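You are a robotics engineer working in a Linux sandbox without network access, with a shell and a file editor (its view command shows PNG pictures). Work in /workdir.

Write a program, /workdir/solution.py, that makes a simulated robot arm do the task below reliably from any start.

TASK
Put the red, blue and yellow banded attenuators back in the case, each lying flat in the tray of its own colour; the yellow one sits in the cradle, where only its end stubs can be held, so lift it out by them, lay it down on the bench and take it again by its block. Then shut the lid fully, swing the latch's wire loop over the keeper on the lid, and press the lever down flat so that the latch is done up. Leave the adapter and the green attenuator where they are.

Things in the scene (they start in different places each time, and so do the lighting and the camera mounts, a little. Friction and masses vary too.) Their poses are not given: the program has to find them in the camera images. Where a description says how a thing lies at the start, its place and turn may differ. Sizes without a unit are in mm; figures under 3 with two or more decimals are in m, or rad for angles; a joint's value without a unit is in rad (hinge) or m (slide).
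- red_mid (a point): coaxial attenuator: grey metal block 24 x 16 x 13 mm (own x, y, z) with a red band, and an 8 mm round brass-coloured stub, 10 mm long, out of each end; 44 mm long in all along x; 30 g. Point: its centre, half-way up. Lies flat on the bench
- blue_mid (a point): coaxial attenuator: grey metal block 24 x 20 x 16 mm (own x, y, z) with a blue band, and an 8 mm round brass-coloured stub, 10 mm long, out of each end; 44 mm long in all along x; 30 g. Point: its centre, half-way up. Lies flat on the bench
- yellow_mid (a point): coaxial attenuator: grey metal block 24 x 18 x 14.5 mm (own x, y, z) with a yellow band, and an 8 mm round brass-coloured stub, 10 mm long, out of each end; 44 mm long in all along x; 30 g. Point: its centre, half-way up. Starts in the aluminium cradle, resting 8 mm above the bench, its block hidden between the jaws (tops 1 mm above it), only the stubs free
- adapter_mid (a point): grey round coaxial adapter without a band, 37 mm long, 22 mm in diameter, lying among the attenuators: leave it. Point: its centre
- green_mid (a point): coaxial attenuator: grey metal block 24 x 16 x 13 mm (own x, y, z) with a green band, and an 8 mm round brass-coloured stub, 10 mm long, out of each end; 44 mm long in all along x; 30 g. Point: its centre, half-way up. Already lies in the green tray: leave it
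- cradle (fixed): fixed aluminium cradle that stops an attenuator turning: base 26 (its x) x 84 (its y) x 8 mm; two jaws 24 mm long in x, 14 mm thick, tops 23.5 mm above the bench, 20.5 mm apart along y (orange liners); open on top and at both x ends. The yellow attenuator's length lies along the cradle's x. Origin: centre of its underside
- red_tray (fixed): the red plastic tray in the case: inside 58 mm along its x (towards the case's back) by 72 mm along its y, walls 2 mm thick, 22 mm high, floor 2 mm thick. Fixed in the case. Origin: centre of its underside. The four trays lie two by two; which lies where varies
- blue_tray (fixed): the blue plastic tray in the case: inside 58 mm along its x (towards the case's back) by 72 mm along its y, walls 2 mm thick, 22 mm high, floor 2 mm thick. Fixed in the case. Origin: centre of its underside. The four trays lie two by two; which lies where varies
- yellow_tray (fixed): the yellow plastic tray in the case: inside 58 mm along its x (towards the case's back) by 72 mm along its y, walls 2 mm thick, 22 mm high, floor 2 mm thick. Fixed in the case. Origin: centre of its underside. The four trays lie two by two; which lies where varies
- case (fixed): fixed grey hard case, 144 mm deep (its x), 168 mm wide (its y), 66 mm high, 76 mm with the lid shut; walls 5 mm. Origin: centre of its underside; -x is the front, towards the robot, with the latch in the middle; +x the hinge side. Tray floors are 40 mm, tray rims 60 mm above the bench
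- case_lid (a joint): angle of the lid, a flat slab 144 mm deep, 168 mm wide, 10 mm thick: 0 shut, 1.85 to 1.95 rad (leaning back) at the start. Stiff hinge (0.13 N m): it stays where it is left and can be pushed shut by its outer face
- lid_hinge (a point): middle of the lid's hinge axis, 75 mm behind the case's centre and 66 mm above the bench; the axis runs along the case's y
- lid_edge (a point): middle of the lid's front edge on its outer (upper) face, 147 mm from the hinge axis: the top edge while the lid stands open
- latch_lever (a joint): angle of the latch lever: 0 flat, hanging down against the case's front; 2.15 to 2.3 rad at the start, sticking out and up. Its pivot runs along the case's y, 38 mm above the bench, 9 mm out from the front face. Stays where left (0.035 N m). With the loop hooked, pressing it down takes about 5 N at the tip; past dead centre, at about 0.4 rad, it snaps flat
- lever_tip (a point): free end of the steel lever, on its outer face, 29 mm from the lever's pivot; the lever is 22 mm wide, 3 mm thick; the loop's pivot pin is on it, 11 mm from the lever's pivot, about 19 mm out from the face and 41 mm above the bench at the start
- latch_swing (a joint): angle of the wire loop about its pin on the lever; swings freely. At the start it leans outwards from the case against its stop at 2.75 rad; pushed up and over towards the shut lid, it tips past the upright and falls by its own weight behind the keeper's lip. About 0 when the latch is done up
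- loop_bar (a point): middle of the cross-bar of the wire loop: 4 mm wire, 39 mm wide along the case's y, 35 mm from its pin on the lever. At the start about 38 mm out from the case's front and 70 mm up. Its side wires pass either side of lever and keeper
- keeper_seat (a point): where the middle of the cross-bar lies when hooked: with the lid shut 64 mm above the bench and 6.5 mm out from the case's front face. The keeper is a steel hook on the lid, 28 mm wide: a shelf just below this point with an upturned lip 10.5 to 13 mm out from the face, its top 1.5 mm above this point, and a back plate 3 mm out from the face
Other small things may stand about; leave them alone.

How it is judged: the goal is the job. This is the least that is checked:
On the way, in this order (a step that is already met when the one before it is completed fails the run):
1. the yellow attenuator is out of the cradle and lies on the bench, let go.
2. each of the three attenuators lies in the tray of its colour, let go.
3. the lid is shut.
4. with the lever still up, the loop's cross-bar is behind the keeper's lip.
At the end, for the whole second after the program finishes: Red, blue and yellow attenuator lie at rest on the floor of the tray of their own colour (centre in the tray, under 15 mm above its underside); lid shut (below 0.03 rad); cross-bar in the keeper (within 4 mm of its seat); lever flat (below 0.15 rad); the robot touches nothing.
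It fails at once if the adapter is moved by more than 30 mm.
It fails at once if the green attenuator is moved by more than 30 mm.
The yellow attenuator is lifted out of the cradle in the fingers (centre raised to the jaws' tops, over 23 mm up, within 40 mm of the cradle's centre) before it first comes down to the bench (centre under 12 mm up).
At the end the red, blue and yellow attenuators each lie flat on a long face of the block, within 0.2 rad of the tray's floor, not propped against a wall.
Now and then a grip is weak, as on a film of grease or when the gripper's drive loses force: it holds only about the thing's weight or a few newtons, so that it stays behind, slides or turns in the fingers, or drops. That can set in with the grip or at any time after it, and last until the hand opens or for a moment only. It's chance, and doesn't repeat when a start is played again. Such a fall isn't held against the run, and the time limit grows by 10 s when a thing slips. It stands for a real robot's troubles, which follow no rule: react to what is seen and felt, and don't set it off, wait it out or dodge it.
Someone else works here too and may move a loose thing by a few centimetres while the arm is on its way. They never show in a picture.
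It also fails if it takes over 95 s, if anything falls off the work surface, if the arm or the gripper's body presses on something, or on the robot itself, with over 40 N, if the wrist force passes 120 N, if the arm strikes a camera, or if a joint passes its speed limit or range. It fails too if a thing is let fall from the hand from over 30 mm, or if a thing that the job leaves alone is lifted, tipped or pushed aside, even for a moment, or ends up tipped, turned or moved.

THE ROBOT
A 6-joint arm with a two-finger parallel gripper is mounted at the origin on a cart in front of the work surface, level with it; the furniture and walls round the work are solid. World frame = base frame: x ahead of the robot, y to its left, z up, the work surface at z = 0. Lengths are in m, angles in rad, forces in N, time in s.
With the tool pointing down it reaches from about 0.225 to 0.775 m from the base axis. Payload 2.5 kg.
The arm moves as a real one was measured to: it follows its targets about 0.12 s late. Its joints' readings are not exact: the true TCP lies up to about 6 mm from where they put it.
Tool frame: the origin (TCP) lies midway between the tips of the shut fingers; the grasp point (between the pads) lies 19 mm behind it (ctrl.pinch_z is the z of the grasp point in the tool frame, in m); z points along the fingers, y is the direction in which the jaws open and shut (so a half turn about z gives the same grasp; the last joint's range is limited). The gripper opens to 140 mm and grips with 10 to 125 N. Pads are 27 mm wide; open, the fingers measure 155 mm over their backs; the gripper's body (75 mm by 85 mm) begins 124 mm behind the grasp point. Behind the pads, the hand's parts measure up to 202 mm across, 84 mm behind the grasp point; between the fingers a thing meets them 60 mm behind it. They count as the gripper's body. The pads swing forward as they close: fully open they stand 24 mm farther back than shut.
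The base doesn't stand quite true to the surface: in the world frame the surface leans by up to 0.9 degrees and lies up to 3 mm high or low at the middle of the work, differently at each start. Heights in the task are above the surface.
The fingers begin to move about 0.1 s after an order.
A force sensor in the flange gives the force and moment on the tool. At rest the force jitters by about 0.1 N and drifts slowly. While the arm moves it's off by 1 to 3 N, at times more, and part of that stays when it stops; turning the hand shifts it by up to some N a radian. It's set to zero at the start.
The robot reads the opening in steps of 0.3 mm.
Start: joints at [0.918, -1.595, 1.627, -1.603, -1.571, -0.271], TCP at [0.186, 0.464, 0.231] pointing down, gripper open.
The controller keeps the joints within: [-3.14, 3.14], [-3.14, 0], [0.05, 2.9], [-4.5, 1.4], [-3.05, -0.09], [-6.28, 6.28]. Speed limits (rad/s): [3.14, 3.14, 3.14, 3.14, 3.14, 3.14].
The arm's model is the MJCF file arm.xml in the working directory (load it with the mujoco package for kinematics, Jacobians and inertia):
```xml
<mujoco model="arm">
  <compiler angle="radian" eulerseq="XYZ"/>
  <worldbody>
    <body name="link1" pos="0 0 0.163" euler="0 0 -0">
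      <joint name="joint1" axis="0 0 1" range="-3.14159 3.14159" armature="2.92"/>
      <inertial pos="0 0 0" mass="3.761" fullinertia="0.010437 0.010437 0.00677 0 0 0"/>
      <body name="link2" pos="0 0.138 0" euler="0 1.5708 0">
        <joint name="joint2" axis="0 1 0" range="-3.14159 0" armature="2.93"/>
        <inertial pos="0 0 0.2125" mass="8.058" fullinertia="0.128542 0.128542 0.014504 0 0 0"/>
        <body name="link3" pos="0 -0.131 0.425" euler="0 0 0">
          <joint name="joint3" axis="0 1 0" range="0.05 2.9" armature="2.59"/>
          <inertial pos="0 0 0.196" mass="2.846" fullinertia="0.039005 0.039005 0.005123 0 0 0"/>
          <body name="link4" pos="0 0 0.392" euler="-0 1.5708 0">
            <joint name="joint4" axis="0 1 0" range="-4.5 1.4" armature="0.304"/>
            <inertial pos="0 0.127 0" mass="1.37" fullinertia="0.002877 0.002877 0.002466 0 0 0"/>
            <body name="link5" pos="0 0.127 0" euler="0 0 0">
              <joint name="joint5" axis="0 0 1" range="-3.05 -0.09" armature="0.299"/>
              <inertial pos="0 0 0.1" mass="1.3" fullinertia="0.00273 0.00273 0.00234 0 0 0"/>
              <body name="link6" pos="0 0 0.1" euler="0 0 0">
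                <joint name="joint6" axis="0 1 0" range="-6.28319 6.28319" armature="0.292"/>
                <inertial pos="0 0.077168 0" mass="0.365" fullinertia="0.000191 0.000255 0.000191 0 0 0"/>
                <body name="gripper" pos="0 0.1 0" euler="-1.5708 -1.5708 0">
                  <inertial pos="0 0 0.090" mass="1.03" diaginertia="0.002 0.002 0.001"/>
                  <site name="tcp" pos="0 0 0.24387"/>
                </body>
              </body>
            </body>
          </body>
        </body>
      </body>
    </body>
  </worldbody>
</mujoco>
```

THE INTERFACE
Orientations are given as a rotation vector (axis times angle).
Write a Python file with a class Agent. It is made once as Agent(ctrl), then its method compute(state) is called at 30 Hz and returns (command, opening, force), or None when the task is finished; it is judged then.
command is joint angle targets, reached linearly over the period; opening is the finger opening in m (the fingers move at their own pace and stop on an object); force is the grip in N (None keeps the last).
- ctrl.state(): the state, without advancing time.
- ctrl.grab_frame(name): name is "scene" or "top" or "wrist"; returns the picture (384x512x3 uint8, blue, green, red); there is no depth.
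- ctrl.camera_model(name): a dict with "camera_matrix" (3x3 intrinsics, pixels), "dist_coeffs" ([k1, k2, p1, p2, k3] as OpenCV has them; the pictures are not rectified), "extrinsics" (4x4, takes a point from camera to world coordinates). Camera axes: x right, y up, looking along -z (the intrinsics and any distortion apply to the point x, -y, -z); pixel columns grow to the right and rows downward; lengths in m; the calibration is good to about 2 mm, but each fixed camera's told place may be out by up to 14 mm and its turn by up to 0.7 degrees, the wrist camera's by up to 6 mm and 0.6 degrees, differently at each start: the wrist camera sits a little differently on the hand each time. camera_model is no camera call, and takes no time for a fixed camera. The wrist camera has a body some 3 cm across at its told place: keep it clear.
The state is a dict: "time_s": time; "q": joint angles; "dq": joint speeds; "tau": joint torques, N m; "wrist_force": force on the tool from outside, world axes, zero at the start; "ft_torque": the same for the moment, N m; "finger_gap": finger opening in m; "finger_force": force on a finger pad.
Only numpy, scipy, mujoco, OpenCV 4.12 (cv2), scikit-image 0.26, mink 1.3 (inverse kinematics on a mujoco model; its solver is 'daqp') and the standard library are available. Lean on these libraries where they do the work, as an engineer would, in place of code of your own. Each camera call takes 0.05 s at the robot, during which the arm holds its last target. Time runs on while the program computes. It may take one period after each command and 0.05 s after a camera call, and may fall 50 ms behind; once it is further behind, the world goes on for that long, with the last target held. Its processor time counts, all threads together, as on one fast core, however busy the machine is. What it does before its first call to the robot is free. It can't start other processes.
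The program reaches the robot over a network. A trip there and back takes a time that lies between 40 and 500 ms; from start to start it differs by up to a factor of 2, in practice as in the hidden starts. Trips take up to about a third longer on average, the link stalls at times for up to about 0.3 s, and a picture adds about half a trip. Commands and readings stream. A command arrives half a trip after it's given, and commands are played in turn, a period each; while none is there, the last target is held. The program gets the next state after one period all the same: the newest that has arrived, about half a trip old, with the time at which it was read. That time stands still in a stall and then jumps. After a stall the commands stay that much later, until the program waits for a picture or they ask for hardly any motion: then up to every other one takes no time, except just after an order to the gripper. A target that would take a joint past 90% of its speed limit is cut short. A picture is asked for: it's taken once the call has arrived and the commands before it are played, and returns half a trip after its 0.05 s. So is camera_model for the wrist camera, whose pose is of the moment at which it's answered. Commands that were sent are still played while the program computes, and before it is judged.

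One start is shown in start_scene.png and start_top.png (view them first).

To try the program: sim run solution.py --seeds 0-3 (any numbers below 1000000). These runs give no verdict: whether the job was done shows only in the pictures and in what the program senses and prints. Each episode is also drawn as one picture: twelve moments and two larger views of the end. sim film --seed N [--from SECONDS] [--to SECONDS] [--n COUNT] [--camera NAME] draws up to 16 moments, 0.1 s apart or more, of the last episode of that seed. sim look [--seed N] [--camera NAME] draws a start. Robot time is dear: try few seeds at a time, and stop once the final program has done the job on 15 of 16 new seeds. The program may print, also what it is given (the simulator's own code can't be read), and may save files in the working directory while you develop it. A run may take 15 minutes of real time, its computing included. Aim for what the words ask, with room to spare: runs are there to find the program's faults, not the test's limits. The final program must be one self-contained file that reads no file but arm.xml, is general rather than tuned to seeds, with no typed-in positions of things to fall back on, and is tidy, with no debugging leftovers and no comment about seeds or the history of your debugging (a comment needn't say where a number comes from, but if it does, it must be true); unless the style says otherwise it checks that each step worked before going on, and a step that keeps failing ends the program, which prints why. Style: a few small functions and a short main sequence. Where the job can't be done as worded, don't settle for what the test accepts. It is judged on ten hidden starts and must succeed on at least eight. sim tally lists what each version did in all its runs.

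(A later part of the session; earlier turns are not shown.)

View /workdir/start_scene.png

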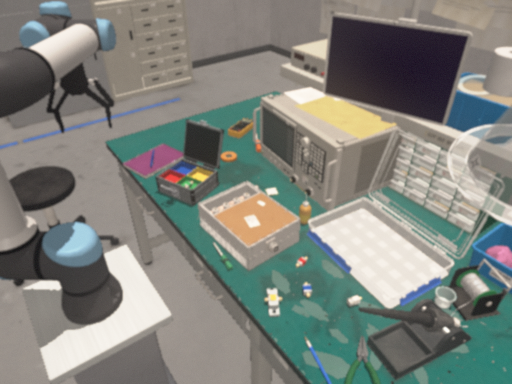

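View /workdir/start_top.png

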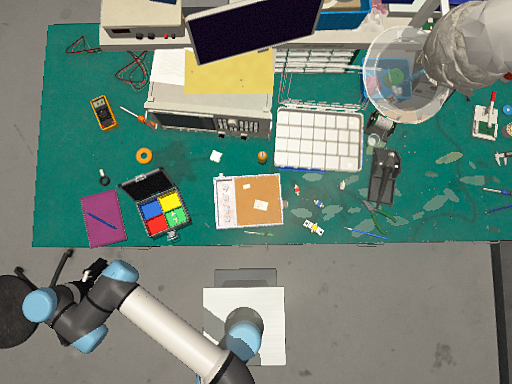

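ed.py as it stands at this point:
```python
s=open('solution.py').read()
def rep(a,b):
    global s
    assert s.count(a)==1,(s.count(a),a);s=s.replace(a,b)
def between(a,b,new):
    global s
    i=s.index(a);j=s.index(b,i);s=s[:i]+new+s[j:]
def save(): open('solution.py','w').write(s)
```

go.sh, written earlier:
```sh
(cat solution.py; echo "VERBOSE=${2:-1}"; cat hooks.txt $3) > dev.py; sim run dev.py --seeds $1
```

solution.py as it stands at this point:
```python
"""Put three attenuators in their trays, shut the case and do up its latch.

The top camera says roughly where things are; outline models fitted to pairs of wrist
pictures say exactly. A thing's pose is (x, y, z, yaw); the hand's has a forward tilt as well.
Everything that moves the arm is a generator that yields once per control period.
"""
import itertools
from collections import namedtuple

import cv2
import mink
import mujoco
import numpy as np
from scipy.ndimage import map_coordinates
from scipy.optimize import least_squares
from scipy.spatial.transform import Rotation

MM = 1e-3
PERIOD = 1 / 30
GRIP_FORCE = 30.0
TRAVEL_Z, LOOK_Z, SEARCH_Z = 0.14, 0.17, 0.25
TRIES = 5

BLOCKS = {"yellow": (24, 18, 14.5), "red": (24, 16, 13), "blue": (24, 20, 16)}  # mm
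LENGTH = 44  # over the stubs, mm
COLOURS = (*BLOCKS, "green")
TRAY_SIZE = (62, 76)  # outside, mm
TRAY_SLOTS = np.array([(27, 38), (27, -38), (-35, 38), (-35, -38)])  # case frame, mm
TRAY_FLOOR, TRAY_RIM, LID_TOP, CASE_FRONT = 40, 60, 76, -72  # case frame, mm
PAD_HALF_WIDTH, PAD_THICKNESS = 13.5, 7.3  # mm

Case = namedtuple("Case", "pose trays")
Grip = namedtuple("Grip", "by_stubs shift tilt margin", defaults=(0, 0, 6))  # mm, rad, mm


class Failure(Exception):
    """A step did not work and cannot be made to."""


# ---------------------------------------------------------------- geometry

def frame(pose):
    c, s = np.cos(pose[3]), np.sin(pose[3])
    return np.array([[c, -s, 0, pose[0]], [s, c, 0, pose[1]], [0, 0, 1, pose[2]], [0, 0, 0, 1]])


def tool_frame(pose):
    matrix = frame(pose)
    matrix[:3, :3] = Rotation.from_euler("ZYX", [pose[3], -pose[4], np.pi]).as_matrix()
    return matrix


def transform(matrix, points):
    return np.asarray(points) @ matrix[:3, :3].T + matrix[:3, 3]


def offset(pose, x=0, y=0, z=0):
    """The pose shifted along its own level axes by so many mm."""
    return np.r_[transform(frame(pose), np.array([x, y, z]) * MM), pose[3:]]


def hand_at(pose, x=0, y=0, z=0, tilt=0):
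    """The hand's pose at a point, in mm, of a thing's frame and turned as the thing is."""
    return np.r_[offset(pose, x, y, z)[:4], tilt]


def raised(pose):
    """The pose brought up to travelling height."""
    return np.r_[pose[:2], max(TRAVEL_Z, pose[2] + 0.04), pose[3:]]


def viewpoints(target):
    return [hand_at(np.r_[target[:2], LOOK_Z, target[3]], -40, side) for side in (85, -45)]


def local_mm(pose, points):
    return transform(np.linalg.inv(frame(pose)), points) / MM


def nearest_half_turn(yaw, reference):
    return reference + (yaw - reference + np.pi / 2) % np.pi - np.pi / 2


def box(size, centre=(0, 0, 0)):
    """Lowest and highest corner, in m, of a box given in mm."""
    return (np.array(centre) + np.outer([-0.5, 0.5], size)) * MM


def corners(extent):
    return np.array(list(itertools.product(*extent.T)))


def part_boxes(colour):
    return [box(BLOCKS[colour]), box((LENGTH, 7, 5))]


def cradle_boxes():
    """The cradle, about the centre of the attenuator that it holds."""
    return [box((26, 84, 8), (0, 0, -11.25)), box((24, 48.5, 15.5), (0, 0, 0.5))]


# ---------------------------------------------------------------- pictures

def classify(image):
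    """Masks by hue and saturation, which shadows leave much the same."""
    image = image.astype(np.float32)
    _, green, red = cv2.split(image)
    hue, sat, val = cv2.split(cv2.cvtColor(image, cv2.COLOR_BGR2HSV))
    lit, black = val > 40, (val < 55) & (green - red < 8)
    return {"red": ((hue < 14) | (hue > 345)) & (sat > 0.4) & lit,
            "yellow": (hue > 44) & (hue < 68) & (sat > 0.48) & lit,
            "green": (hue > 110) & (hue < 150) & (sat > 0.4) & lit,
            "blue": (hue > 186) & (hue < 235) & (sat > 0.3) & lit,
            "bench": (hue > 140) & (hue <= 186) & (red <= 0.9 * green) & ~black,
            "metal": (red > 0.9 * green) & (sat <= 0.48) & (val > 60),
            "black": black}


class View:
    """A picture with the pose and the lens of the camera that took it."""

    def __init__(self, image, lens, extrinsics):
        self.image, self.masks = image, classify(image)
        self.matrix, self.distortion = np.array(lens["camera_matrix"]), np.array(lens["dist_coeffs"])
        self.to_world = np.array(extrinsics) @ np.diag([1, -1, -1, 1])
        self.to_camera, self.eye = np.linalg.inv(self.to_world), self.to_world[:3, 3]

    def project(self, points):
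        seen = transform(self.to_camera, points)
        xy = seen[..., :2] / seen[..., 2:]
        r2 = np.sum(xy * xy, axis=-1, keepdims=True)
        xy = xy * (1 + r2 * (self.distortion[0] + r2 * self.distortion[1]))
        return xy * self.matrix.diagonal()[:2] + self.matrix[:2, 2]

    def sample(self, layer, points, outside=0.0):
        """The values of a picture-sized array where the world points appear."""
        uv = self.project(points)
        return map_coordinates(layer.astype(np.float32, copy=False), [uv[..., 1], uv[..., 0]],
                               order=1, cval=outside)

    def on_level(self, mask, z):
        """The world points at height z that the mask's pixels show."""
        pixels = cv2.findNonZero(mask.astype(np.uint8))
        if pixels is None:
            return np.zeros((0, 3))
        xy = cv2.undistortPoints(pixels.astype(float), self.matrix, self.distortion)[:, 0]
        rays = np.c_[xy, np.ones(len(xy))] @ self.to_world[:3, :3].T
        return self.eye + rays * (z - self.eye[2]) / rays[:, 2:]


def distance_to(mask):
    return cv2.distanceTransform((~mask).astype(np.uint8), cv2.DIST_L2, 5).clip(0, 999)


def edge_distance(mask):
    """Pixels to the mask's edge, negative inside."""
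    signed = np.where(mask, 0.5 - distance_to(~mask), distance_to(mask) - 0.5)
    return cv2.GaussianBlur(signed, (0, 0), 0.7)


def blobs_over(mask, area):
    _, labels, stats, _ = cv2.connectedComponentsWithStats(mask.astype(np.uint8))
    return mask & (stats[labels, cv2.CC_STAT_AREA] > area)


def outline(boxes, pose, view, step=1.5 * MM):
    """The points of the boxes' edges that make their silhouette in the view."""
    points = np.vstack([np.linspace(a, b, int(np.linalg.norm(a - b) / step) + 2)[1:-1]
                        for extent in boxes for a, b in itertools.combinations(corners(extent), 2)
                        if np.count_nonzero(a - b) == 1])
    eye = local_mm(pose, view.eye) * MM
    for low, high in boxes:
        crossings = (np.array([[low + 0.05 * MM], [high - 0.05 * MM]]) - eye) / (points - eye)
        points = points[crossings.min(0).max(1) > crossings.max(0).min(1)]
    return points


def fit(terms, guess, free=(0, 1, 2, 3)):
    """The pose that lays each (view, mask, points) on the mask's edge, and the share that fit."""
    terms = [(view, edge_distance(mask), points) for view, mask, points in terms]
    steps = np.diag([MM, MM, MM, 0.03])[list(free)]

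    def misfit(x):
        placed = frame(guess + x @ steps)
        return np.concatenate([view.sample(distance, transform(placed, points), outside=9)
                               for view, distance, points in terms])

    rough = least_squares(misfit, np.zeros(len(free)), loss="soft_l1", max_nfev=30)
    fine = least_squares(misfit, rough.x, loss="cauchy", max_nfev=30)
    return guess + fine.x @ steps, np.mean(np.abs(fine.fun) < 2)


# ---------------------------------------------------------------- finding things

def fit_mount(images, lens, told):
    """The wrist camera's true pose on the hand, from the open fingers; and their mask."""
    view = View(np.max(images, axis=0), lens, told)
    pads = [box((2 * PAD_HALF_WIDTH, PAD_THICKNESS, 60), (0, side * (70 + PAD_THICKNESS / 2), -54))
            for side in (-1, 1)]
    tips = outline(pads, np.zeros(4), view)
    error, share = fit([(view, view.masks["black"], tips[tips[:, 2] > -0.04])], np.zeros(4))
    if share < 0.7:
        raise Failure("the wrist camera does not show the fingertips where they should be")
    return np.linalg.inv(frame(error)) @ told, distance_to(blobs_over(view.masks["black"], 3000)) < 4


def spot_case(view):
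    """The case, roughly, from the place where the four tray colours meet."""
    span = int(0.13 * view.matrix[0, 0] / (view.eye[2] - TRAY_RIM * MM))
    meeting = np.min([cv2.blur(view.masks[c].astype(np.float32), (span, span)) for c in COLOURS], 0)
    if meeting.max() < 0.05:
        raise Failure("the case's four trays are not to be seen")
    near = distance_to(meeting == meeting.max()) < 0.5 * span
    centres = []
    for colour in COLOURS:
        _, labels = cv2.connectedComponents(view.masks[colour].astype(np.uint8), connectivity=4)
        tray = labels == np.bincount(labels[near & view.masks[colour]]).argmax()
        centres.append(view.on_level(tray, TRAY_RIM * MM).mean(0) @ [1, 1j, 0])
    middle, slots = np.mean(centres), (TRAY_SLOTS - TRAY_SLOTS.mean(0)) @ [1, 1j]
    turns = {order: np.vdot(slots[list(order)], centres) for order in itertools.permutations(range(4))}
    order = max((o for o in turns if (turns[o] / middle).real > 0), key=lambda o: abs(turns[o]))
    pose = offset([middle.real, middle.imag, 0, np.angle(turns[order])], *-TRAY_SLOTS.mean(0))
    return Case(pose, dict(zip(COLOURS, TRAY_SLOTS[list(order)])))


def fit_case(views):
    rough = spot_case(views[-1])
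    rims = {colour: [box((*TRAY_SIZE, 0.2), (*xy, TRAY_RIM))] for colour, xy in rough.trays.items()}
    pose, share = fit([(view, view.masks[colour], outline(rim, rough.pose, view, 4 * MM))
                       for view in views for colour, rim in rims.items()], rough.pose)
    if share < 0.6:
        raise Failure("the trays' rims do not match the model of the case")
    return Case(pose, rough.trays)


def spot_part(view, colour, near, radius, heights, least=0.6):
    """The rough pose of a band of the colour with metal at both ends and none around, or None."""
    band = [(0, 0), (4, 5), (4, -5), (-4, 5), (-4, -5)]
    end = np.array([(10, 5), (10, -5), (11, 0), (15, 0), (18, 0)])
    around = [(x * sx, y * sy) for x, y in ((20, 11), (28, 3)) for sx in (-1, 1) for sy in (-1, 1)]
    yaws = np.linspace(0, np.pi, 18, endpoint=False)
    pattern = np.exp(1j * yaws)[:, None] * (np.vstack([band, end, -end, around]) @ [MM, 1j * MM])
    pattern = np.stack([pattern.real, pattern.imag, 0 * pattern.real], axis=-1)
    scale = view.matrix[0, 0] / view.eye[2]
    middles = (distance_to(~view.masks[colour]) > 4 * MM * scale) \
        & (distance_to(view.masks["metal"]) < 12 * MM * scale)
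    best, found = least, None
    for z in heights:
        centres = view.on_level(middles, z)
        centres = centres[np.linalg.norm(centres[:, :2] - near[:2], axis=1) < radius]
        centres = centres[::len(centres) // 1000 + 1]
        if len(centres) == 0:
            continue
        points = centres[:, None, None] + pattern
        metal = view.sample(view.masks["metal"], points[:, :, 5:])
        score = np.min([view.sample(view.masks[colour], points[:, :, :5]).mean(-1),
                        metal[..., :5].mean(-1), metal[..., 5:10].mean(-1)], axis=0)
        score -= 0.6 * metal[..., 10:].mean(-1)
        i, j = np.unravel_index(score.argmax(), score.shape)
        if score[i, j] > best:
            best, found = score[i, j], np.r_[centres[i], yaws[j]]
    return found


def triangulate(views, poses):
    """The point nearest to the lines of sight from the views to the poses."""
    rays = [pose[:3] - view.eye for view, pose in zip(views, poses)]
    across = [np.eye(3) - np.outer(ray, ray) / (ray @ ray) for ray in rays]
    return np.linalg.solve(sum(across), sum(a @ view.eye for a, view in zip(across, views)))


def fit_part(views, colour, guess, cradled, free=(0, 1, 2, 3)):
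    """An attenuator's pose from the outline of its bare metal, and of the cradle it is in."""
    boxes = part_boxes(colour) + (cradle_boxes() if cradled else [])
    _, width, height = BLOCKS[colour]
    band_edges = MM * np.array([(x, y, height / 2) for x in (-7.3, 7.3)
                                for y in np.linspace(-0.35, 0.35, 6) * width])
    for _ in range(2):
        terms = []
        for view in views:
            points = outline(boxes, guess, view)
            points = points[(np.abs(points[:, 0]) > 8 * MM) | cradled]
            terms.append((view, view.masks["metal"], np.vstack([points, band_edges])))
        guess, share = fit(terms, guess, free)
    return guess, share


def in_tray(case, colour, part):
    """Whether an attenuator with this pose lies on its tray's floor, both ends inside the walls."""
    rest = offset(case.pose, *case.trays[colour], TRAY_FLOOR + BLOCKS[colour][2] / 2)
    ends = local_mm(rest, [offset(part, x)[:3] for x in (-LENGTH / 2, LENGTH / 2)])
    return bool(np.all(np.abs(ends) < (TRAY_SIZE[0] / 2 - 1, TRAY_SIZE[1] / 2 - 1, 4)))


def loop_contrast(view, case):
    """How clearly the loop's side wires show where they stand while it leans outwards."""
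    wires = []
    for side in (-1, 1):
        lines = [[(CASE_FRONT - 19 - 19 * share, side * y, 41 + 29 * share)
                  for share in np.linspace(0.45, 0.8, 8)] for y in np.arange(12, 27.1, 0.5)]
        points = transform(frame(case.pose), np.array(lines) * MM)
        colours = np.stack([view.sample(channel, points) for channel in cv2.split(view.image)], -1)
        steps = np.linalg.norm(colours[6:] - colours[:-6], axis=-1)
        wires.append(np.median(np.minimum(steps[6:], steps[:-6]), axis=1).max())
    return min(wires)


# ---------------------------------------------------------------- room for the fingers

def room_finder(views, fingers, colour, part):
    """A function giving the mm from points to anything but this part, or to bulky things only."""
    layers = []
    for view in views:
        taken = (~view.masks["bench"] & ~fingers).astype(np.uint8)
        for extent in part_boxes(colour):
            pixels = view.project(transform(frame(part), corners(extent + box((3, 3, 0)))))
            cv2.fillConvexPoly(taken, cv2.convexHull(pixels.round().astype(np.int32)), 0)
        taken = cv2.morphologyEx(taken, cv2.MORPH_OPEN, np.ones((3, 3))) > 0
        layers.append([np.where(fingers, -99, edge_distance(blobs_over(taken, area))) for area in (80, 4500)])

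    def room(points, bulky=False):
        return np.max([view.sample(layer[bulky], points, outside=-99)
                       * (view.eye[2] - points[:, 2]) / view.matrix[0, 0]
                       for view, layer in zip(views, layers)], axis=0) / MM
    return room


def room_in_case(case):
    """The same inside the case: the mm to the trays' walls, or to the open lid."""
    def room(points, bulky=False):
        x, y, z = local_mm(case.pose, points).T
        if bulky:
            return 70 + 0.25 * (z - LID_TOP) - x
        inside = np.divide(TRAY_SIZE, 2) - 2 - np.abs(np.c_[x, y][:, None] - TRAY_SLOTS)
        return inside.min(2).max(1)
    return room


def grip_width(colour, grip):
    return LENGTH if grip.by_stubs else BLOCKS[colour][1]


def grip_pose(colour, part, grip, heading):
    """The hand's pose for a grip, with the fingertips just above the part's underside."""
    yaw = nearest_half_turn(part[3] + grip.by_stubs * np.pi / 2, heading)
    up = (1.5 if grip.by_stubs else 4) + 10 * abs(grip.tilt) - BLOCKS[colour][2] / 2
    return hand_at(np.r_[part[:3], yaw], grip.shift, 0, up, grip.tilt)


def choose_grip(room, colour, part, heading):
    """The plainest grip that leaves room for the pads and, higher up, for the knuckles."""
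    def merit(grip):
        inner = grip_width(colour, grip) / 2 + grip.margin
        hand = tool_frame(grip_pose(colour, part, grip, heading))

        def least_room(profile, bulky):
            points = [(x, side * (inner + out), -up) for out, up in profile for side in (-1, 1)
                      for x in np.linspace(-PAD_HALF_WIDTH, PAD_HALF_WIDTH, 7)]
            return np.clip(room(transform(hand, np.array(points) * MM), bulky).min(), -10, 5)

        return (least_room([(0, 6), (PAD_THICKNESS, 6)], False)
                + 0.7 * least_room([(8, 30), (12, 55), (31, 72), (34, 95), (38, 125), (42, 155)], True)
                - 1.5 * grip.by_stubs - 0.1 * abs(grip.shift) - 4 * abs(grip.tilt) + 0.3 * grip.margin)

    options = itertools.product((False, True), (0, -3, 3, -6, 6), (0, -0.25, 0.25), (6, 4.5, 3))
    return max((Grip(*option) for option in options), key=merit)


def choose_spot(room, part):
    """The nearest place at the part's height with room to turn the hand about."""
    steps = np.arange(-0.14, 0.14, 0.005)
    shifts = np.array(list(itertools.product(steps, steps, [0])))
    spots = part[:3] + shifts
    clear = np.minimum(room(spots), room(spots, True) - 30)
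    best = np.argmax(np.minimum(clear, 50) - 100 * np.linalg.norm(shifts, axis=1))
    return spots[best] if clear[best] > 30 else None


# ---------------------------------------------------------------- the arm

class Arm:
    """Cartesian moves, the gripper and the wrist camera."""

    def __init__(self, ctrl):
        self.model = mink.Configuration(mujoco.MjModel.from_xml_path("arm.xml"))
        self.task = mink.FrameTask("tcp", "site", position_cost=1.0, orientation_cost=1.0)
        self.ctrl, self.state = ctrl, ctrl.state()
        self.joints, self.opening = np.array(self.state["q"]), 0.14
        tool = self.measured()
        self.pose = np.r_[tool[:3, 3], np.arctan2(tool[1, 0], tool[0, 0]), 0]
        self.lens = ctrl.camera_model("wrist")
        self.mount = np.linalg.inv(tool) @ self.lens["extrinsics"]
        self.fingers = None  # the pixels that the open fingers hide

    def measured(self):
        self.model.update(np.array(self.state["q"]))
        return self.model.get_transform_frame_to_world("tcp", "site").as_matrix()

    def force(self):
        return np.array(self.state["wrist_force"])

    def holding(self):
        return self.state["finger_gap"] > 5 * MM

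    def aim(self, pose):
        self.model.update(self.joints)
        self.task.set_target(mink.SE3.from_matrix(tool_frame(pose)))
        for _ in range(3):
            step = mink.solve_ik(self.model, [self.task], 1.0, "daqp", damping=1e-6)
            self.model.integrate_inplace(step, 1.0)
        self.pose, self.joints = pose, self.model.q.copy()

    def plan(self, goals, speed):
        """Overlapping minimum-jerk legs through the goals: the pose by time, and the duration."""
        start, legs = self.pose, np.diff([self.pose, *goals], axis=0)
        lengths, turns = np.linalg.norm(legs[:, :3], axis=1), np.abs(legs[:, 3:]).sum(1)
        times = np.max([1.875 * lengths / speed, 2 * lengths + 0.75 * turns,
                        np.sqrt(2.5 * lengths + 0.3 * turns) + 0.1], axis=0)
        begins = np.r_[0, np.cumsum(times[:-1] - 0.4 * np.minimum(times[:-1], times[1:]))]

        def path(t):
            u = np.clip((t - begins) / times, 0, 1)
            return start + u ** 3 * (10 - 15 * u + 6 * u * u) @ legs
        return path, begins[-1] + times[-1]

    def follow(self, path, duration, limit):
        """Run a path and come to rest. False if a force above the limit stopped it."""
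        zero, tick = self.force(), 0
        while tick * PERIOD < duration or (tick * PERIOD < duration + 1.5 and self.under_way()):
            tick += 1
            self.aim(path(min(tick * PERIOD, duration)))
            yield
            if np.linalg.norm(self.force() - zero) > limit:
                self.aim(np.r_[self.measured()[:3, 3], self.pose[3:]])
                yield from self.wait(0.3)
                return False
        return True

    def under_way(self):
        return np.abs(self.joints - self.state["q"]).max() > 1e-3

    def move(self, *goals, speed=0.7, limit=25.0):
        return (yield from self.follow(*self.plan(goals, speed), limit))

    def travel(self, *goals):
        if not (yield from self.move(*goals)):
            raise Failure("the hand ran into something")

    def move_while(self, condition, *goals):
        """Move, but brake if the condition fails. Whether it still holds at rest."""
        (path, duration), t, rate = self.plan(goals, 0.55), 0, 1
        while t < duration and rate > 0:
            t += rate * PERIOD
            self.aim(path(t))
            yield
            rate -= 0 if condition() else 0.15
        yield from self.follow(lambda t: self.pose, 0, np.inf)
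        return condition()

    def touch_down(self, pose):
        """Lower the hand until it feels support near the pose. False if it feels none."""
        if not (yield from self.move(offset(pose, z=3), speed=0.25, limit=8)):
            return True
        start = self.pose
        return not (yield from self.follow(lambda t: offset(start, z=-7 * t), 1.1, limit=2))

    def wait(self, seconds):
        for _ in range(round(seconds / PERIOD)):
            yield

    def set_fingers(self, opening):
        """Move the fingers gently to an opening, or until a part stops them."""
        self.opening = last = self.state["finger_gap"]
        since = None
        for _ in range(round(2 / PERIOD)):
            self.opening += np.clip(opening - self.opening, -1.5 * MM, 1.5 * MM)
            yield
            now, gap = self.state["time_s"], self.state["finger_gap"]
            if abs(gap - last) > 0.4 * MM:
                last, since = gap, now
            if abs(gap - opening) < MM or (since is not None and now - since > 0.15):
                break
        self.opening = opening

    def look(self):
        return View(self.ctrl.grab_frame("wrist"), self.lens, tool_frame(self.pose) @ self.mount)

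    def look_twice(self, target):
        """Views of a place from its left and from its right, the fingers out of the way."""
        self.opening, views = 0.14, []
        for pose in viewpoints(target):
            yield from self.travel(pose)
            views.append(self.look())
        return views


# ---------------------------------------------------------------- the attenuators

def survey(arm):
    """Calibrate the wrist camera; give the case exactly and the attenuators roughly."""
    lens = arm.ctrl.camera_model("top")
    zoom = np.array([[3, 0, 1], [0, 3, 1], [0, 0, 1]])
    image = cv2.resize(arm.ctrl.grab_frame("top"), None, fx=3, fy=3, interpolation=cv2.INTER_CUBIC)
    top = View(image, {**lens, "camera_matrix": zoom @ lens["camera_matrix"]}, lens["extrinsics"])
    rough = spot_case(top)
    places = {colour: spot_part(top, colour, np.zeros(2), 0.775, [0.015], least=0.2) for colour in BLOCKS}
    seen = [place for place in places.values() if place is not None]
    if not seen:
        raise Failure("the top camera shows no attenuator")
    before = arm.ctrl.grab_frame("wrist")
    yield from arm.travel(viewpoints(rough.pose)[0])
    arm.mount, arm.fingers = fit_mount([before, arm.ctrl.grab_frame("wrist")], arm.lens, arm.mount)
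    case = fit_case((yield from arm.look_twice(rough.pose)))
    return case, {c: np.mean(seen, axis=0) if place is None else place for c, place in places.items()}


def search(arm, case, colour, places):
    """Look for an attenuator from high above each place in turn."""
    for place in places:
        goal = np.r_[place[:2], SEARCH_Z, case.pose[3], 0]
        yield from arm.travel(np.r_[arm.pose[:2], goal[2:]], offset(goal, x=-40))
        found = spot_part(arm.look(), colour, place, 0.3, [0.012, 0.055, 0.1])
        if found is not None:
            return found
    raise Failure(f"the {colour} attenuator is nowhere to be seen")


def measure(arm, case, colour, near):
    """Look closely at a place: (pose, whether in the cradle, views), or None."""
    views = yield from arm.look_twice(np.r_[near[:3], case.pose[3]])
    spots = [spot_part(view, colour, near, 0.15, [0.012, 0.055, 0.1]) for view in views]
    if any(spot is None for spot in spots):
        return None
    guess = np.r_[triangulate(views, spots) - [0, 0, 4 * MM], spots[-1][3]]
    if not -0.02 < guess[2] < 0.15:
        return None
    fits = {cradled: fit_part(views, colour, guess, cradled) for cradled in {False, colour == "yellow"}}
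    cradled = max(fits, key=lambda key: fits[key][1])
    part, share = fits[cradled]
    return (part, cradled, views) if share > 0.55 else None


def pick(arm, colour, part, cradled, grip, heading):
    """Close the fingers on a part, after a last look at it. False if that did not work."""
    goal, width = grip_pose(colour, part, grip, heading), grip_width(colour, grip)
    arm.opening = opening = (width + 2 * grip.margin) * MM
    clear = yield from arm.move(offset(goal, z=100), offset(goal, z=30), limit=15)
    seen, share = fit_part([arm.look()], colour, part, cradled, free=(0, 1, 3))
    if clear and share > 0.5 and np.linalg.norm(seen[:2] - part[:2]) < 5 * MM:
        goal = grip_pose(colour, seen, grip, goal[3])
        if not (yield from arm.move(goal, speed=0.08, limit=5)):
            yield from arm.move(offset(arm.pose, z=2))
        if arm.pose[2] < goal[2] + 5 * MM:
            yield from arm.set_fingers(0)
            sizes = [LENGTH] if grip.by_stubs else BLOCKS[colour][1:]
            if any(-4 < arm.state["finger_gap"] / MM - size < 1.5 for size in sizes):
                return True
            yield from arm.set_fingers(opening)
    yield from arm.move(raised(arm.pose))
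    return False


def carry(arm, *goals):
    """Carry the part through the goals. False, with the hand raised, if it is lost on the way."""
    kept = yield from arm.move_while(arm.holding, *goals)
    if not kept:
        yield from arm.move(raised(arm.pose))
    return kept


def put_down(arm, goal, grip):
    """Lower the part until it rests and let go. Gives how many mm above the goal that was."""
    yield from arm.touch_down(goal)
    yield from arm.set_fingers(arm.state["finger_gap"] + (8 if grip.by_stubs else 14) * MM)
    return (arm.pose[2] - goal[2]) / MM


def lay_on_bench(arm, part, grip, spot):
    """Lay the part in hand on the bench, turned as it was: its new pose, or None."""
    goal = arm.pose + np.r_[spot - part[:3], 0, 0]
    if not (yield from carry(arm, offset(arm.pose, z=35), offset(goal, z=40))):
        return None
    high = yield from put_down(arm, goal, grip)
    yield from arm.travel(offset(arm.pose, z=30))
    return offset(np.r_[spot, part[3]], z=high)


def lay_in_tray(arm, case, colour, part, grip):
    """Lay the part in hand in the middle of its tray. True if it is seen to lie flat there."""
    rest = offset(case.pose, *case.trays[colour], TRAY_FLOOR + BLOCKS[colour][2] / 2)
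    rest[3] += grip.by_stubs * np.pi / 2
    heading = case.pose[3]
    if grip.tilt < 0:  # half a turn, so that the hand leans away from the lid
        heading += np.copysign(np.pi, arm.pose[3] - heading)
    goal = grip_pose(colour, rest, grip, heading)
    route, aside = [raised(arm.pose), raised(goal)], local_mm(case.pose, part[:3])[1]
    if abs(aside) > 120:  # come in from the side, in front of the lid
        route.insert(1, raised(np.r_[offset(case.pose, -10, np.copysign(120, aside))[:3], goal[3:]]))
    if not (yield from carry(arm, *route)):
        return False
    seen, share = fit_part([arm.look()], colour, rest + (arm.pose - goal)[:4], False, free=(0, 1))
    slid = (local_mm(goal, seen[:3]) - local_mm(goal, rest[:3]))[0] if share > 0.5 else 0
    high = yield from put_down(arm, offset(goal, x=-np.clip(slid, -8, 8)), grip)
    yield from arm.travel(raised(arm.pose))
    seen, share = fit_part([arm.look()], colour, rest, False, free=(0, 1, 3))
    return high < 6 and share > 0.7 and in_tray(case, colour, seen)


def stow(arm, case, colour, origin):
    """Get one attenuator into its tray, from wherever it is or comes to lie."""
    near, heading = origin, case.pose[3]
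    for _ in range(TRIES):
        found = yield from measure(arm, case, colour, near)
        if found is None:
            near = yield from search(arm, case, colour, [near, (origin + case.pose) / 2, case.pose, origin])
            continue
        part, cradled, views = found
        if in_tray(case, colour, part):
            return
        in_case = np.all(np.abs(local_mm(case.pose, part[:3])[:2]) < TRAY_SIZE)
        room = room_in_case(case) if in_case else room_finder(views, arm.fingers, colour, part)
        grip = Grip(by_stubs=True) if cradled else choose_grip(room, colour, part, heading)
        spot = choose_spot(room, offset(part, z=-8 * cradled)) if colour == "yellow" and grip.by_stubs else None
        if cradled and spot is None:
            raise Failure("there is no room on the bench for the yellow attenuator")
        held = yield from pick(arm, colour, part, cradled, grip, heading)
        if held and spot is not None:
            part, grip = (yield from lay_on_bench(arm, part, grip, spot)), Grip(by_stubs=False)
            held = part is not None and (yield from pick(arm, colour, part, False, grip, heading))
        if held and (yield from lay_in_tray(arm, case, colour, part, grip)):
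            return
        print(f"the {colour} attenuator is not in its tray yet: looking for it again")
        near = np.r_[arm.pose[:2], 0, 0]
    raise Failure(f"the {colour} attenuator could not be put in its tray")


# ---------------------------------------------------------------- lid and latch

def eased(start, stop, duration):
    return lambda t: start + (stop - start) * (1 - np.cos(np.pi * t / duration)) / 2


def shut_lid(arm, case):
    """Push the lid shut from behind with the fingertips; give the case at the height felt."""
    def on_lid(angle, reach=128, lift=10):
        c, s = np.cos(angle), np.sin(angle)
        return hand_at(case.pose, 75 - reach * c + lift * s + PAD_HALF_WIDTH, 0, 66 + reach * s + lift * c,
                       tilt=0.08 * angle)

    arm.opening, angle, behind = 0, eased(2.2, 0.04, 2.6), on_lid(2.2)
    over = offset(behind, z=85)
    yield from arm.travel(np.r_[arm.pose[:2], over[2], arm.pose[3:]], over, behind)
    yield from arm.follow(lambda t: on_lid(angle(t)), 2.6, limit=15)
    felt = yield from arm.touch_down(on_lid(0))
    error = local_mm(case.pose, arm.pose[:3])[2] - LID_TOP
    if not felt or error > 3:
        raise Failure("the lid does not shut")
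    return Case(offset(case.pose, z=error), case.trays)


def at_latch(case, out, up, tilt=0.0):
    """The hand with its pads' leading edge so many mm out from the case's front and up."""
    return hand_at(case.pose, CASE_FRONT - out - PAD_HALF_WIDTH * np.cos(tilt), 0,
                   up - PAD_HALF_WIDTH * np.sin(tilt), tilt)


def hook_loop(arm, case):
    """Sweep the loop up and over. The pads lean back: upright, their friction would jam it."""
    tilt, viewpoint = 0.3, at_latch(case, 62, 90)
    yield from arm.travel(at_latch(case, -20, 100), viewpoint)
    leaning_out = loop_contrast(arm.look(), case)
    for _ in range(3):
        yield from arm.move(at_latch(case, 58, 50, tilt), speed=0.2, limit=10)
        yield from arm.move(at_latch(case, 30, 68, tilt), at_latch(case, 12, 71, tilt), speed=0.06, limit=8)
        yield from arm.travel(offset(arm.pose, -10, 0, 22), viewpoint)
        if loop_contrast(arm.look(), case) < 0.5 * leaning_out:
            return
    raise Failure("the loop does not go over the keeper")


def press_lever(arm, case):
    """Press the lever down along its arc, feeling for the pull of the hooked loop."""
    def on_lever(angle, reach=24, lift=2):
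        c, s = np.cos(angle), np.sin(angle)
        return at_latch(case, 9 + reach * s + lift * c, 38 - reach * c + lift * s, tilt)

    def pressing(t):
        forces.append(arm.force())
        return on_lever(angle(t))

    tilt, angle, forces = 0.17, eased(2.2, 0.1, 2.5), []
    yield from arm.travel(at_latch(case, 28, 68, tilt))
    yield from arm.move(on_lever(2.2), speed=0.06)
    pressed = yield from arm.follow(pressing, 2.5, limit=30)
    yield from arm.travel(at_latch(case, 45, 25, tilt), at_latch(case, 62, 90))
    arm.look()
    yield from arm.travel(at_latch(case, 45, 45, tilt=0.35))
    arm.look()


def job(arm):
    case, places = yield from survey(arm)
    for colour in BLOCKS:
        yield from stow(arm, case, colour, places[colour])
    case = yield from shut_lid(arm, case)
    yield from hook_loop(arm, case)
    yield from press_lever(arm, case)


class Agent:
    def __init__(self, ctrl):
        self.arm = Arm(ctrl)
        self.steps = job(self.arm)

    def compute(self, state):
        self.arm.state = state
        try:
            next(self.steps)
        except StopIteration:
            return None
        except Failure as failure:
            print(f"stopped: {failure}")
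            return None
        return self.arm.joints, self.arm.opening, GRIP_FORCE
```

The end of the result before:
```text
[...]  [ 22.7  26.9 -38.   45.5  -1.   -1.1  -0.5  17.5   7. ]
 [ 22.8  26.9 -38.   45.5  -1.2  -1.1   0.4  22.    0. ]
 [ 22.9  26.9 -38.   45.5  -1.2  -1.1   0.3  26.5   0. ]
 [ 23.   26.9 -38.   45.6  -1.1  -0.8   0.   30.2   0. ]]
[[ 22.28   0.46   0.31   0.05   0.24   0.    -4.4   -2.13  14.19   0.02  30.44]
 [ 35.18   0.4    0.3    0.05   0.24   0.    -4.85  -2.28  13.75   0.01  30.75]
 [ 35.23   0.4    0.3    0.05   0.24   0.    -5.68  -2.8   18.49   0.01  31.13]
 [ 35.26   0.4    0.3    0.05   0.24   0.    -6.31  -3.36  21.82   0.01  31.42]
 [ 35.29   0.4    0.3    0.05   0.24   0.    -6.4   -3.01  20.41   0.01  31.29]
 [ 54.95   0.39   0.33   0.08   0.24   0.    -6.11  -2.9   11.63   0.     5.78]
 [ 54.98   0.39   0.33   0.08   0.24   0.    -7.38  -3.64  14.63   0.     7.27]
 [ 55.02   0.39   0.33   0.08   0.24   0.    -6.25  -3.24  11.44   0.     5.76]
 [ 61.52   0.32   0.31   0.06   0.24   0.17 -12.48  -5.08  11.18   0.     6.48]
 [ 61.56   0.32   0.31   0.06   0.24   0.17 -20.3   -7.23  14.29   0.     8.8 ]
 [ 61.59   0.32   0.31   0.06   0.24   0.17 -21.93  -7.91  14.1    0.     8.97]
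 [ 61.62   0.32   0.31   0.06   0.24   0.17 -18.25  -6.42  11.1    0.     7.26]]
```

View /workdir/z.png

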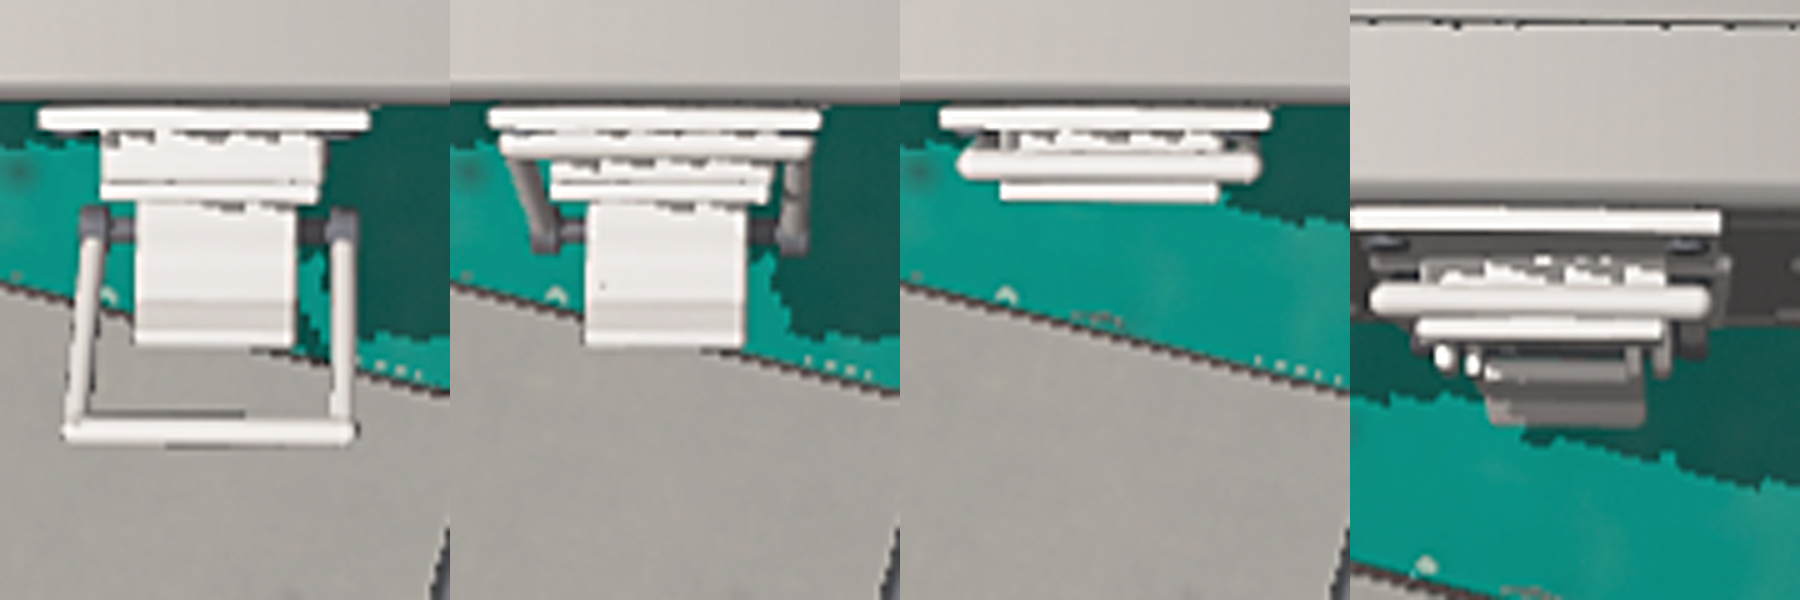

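```bash
cd /workdir; python - <<'E'
from ed import *
rep('BLOCKS = {"yellow": (24, 18, 14.5), "red": (24, 16, 13), "blue": (24, 20, 16)}','BLOCKS = {"red": (24, 16, 13), "blue": (24, 20, 16), "yellow": (24, 18, 14.5)}')
between('def choose_spot','# ------','''def choose_spot(room, start):
    """The place nearest to the start, at its height, with room to turn the hand about."""
    steps = np.arange(-0.14, 0.14, 0.005)
    shifts = np.array(list(itertools.product(steps, steps, [0])))
    clear = np.minimum(room(start + shifts), room(start + shifts, bulky=True) - 50)
    best = np.argmax(np.minimum(clear, 55) - 100 * np.linalg.norm(shifts, axis=1))
    if clear[best] < 30:
        raise Failure("there is no room on the bench to lay the attenuator down")
    return start + shifts[best]


''')
between('def loop_contrast','# ------','''def strip_contrast(view, case, ends, y, width):
    """How clearly a strip between two (out, up) points, at about y, stands out from both sides."""
    out, up = np.linspace(*ends, 8).T
    across = y + np.add.outer(np.array([-1, 0, 1]) * (width / 2 + 1.5), np.arange(-3, 3.1, 0.5))
    points = np.stack(np.broadcast_arrays(CASE_FRONT - out, across[..., None], up), axis=-1)
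    points = transform(frame(case.pose), points * MM)
    colours = np.stack([view.sample(channel, points) for channel in cv2.split(view.image)], axis=-1)
    return np.median(np.linalg.norm(colours[::2] - colours[1], axis=-1).min(0), axis=1).max()


def loop_contrast(view, case):
    """How clearly the loop's side wires show where they stand while it leans outwards."""
    return min(strip_contrast(view, case, [(28, 54), (34, 64)], y, 4) for y in (-19, 19))


def lever_contrast(view, case):
    """How clearly the lever shows where it sticks out beyond the keeper."""
    return strip_contrast(view, case, [(20, 14), (23, 14)], 0, 22)


def bar_in_keeper(view, case):
    """Whether the cross-bar's ends show on both sides of the keeper's shelf."""
    ends = [[(CASE_FRONT - out, y, 64) for out in (6, 7, 8, 9)] for y in (-17.5, 17.5)]
    return view.sample(view.masks["metal"], transform(frame(case.pose), np.array(ends) * MM)).mean(1).min() > 0.4


''')
between('def measure(arm','def pick','''def measure(views, colour, near):
    """An attenuator's pose from two views and whether it is in the cradle, or None."""
    spots = [spot_part(view, colour, near, 0.15, LEVELS) for view in views]
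    if any(spot is None for spot in spots):
        return None
    guess = np.r_[triangulate(views, spots) - [0, 0, 4 * MM], spots[-1][3]]
    if not -0.02 < guess[2] < TRAVEL_Z:
        return None
    part, share = fit_part(views, colour, guess)
    if colour == "yellow":
        with_cradle, cradle_share = fit_part(views, colour, guess, cradled=True)
        if cradle_share > 0.7 and np.linalg.norm(with_cradle[:2] - guess[:2]) < 10 * MM:
            return with_cradle, True
    return (part, False) if share > 0.55 else None


def locate(arm, case, colour, near, origin):
    """Find an attenuator: its pose, whether it is in the cradle, and the room around it."""
    for _ in range(3):
        views = yield from arm.look_twice(np.r_[near[:3], case.pose[3]])
        found = measure(views, colour, near)
        if found is None:
            near = yield from search(arm, case, colour, [near, (origin + case.pose) / 2, case.pose, origin])
        elif np.all(np.abs(local_mm(case.pose, found[0][:3])[:2]) < TRAY_SIZE):
            return *found, room_in_case(case)
        else:
            return *found, room_finder(views, arm.fingers, colour, found[0])
    raise Failure(f"the {colour} attenuator's pose cannot be made out")


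''')
rep('def fit_part(views, colour, guess, cradled, free','def fit_part(views, colour, guess, cradled=False, free')
rep('[:4], False, free=(0, 1))','[:4], free=(0, 1))')
rep('rest, False, free','rest, free')
rep('0.3, [0.012, 0.055, 0.1])','0.3, LEVELS)')
rep('TRIES = 5','LEVELS = (0.012, 0.055, 0.1)  # heights at which to look: bench, trays, tops of other things\nTRIES = 5')
rep('def pick(arm, colour, part, cradled, grip, heading):','def pick(arm, colour, part, grip, heading, cradled=False):')
between('def stow','# ------','''def unload_cradle(arm, case, origin):
    """Get the yellow attenuator onto the bench: its pose, and a grip if one is known to have room."""
    near, level, heading = origin, None, case.pose[3]
    for _ in range(TRIES):
        part, cradled, room = yield from locate(arm, case, "yellow", near, origin)
        if level is None:
            level = part[2] - CRADLE_BASE * MM
        if not cradled and part[2] < level + 4 * MM:
            return part, None
        grip = Grip(by_stubs=True, margin=9) if cradled else choose_grip(room, "yellow", part, heading)
        spot = choose_spot(room, np.r_[part[:2], level])
        if (yield from pick(arm, "yellow", part, grip, heading, cradled)):
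            part = yield from lay_on_bench(arm, part, grip, spot)
            if part is not None:
                return part, Grip(by_stubs=False)
        print("the yellow attenuator is not laid down yet: looking for it again")
        near = arm.pose
    raise Failure("the yellow attenuator could not be taken out of the cradle")


def stow(arm, case, colour, origin, grip=None):
    """Get an attenuator into its tray from wherever it comes to lie; with a grip, try that first."""
    part, heading = origin, case.pose[3]
    for _ in range(TRIES):
        if grip is None:
            part, _, room = yield from locate(arm, case, colour, part, origin)
            if in_tray(case, colour, part):
                return
            grip = choose_grip(room, colour, part, heading)
        if (yield from pick(arm, colour, part, grip, heading)):
            if (yield from lay_in_tray(arm, case, colour, part, grip)):
                return
        print(f"the {colour} attenuator is not in its tray yet: looking for it again")
        part, grip = arm.pose, None
    raise Failure(f"the {colour} attenuator could not be put in its tray")


''')
rep('PAD_HALF_WIDTH, PAD_THICKNESS =','CRADLE_BASE = 8  # mm\nPAD_HALF_WIDTH, PAD_THICKNESS =')
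rep('box((26, 84, 8)','box((26, 84, CRADLE_BASE)')
between('def press_lever','class Agent','''def press_lever(arm, case):
    """Press the lever flat, the pads travelling with its tip so that they need not slide."""
    def on_lever(angle, overlap=6):
        along = min(angle, np.pi / 2 - tilt)
        return at_latch(case, 9 + 29 * np.sin(angle) + 2 * np.cos(angle) - overlap * np.sin(along),
                        38 - 29 * np.cos(angle) + 2 * np.sin(angle) + overlap * np.cos(along), tilt)

    tilt, angle, viewpoint = 0.17, eased(2.45, 0.1, 2.5), arm.pose
    sticking_out = lever_contrast(arm.look(), case)
    for _ in range(2):
        yield from arm.move(offset(on_lever(angle(0)), z=12), on_lever(angle(0)), speed=0.15, limit=10)
        pressed = yield from arm.follow(lambda t: on_lever(angle(t)), 2.5, limit=30)
        yield from arm.travel(offset(arm.pose, -35, 0, 10), viewpoint)
        view = arm.look()
        if pressed and lever_contrast(view, case) < 0.6 * sticking_out:
            if not bar_in_keeper(view, case):
                raise Failure("the lever is down, but the loop's bar does not show in the keeper")
            return
    raise Failure("the lever does not go flat")


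def job(arm):
    case, places = yield from survey(arm)
    yield from stow(arm, case, "red", places["red"])
    yield from stow(arm, case, "blue", places["blue"])
    yellow, grip = yield from unload_cradle(arm, case, places["yellow"])
    yield from stow(arm, case, "yellow", yellow, grip)
    case = yield from shut_lid(arm, case)
    yield from hook_loop(arm, case)
    yield from press_lever(arm, case)
    print("done: attenuators in their trays, lid shut, latch done up")


''')
save()
E
sed -i 's/loop_contrast carry/loop_contrast lever_contrast carry/' hooks.txt
cat > ends.py <<'E'
import sys,pickle,glob,cv2,numpy as np,os,re
rows=[]
for f in sorted(glob.glob('d/r*.pk'),key=os.path.getmtime)[-int(sys.argv[1]):]:
    D=pickle.load(open(f,'rb'));R=D['rec'];ix=lambda k:[int(re.search(r'#(\d+)',e).group(1)) for e in D['ev'] if k in e]
    z=lambda i:cv2.resize(R[i]['im'][100:196,185:273],(352,384),interpolation=cv2.INTER_CUBIC)
    p=(ix(' pick ')+[0,0])[:2];a=np.hstack([R[p[0]]['im'][:,60:400],R[p[1]]['im'][:,60:400],R[([0]+ix('stow'))[-1]]['im'][:,50:430],z(-2),z(-1)]);cv2.putText(a,f,(5,20),0,.7,(0,255,255),2);rows.append(a)
cv2.imwrite('z.png',np.vstack(rows))
E
sh go.sh 1; sh go.sh 3; python ends.py 2
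```

View /workdir/z.png

```text
seed 1: ran (3.35 s, 0.26 s of it while the program computed)
  peaks (forces smoothed over 0.04 s; joint_speed as a share of its limit): {'wrist_N': 1.76, 'joint_speed': 0.23}
  printed:
      0.0 #0 spot_part [ 502.  -418.    15.   174.5] 
      0.0 #0 spot_part [ 536.5 -253.8   15.  2792.5] 
      0.0 #0 spot_part [ 415.5 -296.8   15.     0. ] 
    stopped: the wrist camera does not show the fingertips where they should be
    d/r18110200.pk
seed 1 drawn, picture: /workdir/pics/film_5_1.png
1 run
seed 3: ran (68.03 s, 0.49 s of it while the program computed)
  peaks (forces smoothed over 0.04 s; joint_speed as a share of its limit): {'wrist_N': 15.01, 'joint_speed': 0.69}; upsets: ['red was moved 25 mm at 4.3 s']
  printed:
      0.0 #0 spot_part [ 540.  -283.3   15.   698.1] 
      0.0 #0 spot_part [ 518.2 -413.6   15.  2618. ] 
      0.0 #0 spot_part [ 362.7 -325.2   15.  2967.1] 
      1.8 #2 fit_mount [  83.8   16.7 -219.8] [0 0 0] 
      3.2 #4 fit_case [426.  308.9   0.3 431. ] 
      6.0 #6 spot_part [ 530.6 -252.9   12.   872.7] 
      6.0 #6 spot_part [ 531.  -255.5   12.   872.7] 
      6.0 #6 fit_part [ 527.8 -253.4    6.2  827.8] 1.00 
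      6.0 #6 choose_grip (False, 0, 0, 6) 
      7.6 #7 fit_part [ 529.  -254.2    6.2  812.4] 0.98 
      9.3 #7 pick True gap=14.0
     12.1 #7 carry True 
     12.1 #8 fit_part [434.9 354.6 142.5 431. ] 0.83 
     14.0 #8 touch_down True dz=0.6
     14.5 #8 put_down 0.64 
     15.6 #9 fit_part [433.3 354.9  46.8 421.1] 0.99 
     15.6 #9 lay_in_tray True 
     15.6 #9 stow None 
     19.0 #11 spot_part [ 518.3 -399.    12.  2618. ] 
     19.0 #11 spot_part [ 516.5 -399.7   12.  2618. ] 
     19.0 #11 fit_part [ 515.7 -402.2    8.4 2652.1] 1.00 
     19.0 #11 choose_grip (False, 0, 0, 6) 
     20.7 #12 fit_part [ 517.1 -403.5    8.4 2646.3] 0.97 
     22.5 #12 pick True gap=18.3
     25.6 #12 carry True 
     25.6 #13 fit_part [378.6 328.6 144.  431. ] 0.64 
     28.2 #13 touch_down True dz=-3.6
     28.7 #13 put_down -3.62 
     29.6 #14 fit_part [377.2 328.9  48.3 422.6] 0.99 
     29.6 #14 lay_in_tray True 
     29.6 #14 stow None 
     32.8 #16 spot_part [ 361.  -311.5   12.     0. ] 
     32.8 #16 spot_part [ 358.8 -311.1   12.     0. ] 
     32.8 #16 fit_part [ 359.9 -313.5   14.   -83.6] 0.99 
     32.8 #16 fit_part [ 359.8 -313.6   11.8  -83.4] 1.00 
     32.8 #16 choose_spot [ 424.8 -318.6    3.8] 
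     34.7 #17 fit_part [ 360.8 -314.7   11.8  -78.6] 1.00 
     36.6 #17 pick True gap=41.6
     37.7 #17 carry True 
     39.2 #17 touch_down True dz=1.4
     39.5 #17 put_down 1.43 
     42.2 #18 fit_part [ 425.5 -319.8    5.2  -99.8] 0.94 
     43.9 #18 pick True gap=16.2
     46.7 #18 carry True 
     46.7 #19 fit_part [466.8 285.9 143.3 431. ] 0.87 
     49.0 #19 touch_down True dz=-2.2
     49.5 #19 put_down -2.16 
     50.5 #20 fit_part [465.  285.8  47.6 418.5] 0.99 
     50.5 #20 lay_in_tray True 
     50.5 #20 stow None 
     56.4 #20 touch_down True dz=0.4
     56.4 #20 shut_lid [426.  308.9   0.7 431. ] 
     57.5 #21 loop_contrast 108.266174 
     61.3 #22 loop_contrast 4.3804493 
     61.3 #22 hook_loop None 
     61.3 #23 lever_contrast 100.73491 
     66.5 #24 lever_contrast 3.6030962 
     66.5 #24 bar_in_keeper True 
     66.5 #24 press_lever None 
    done: attenuators in their trays, lid shut, latch done up
    d/r18244725.pk
seed 3 drawn, picture: /workdir/pics/film_6_3.png
1 run
```

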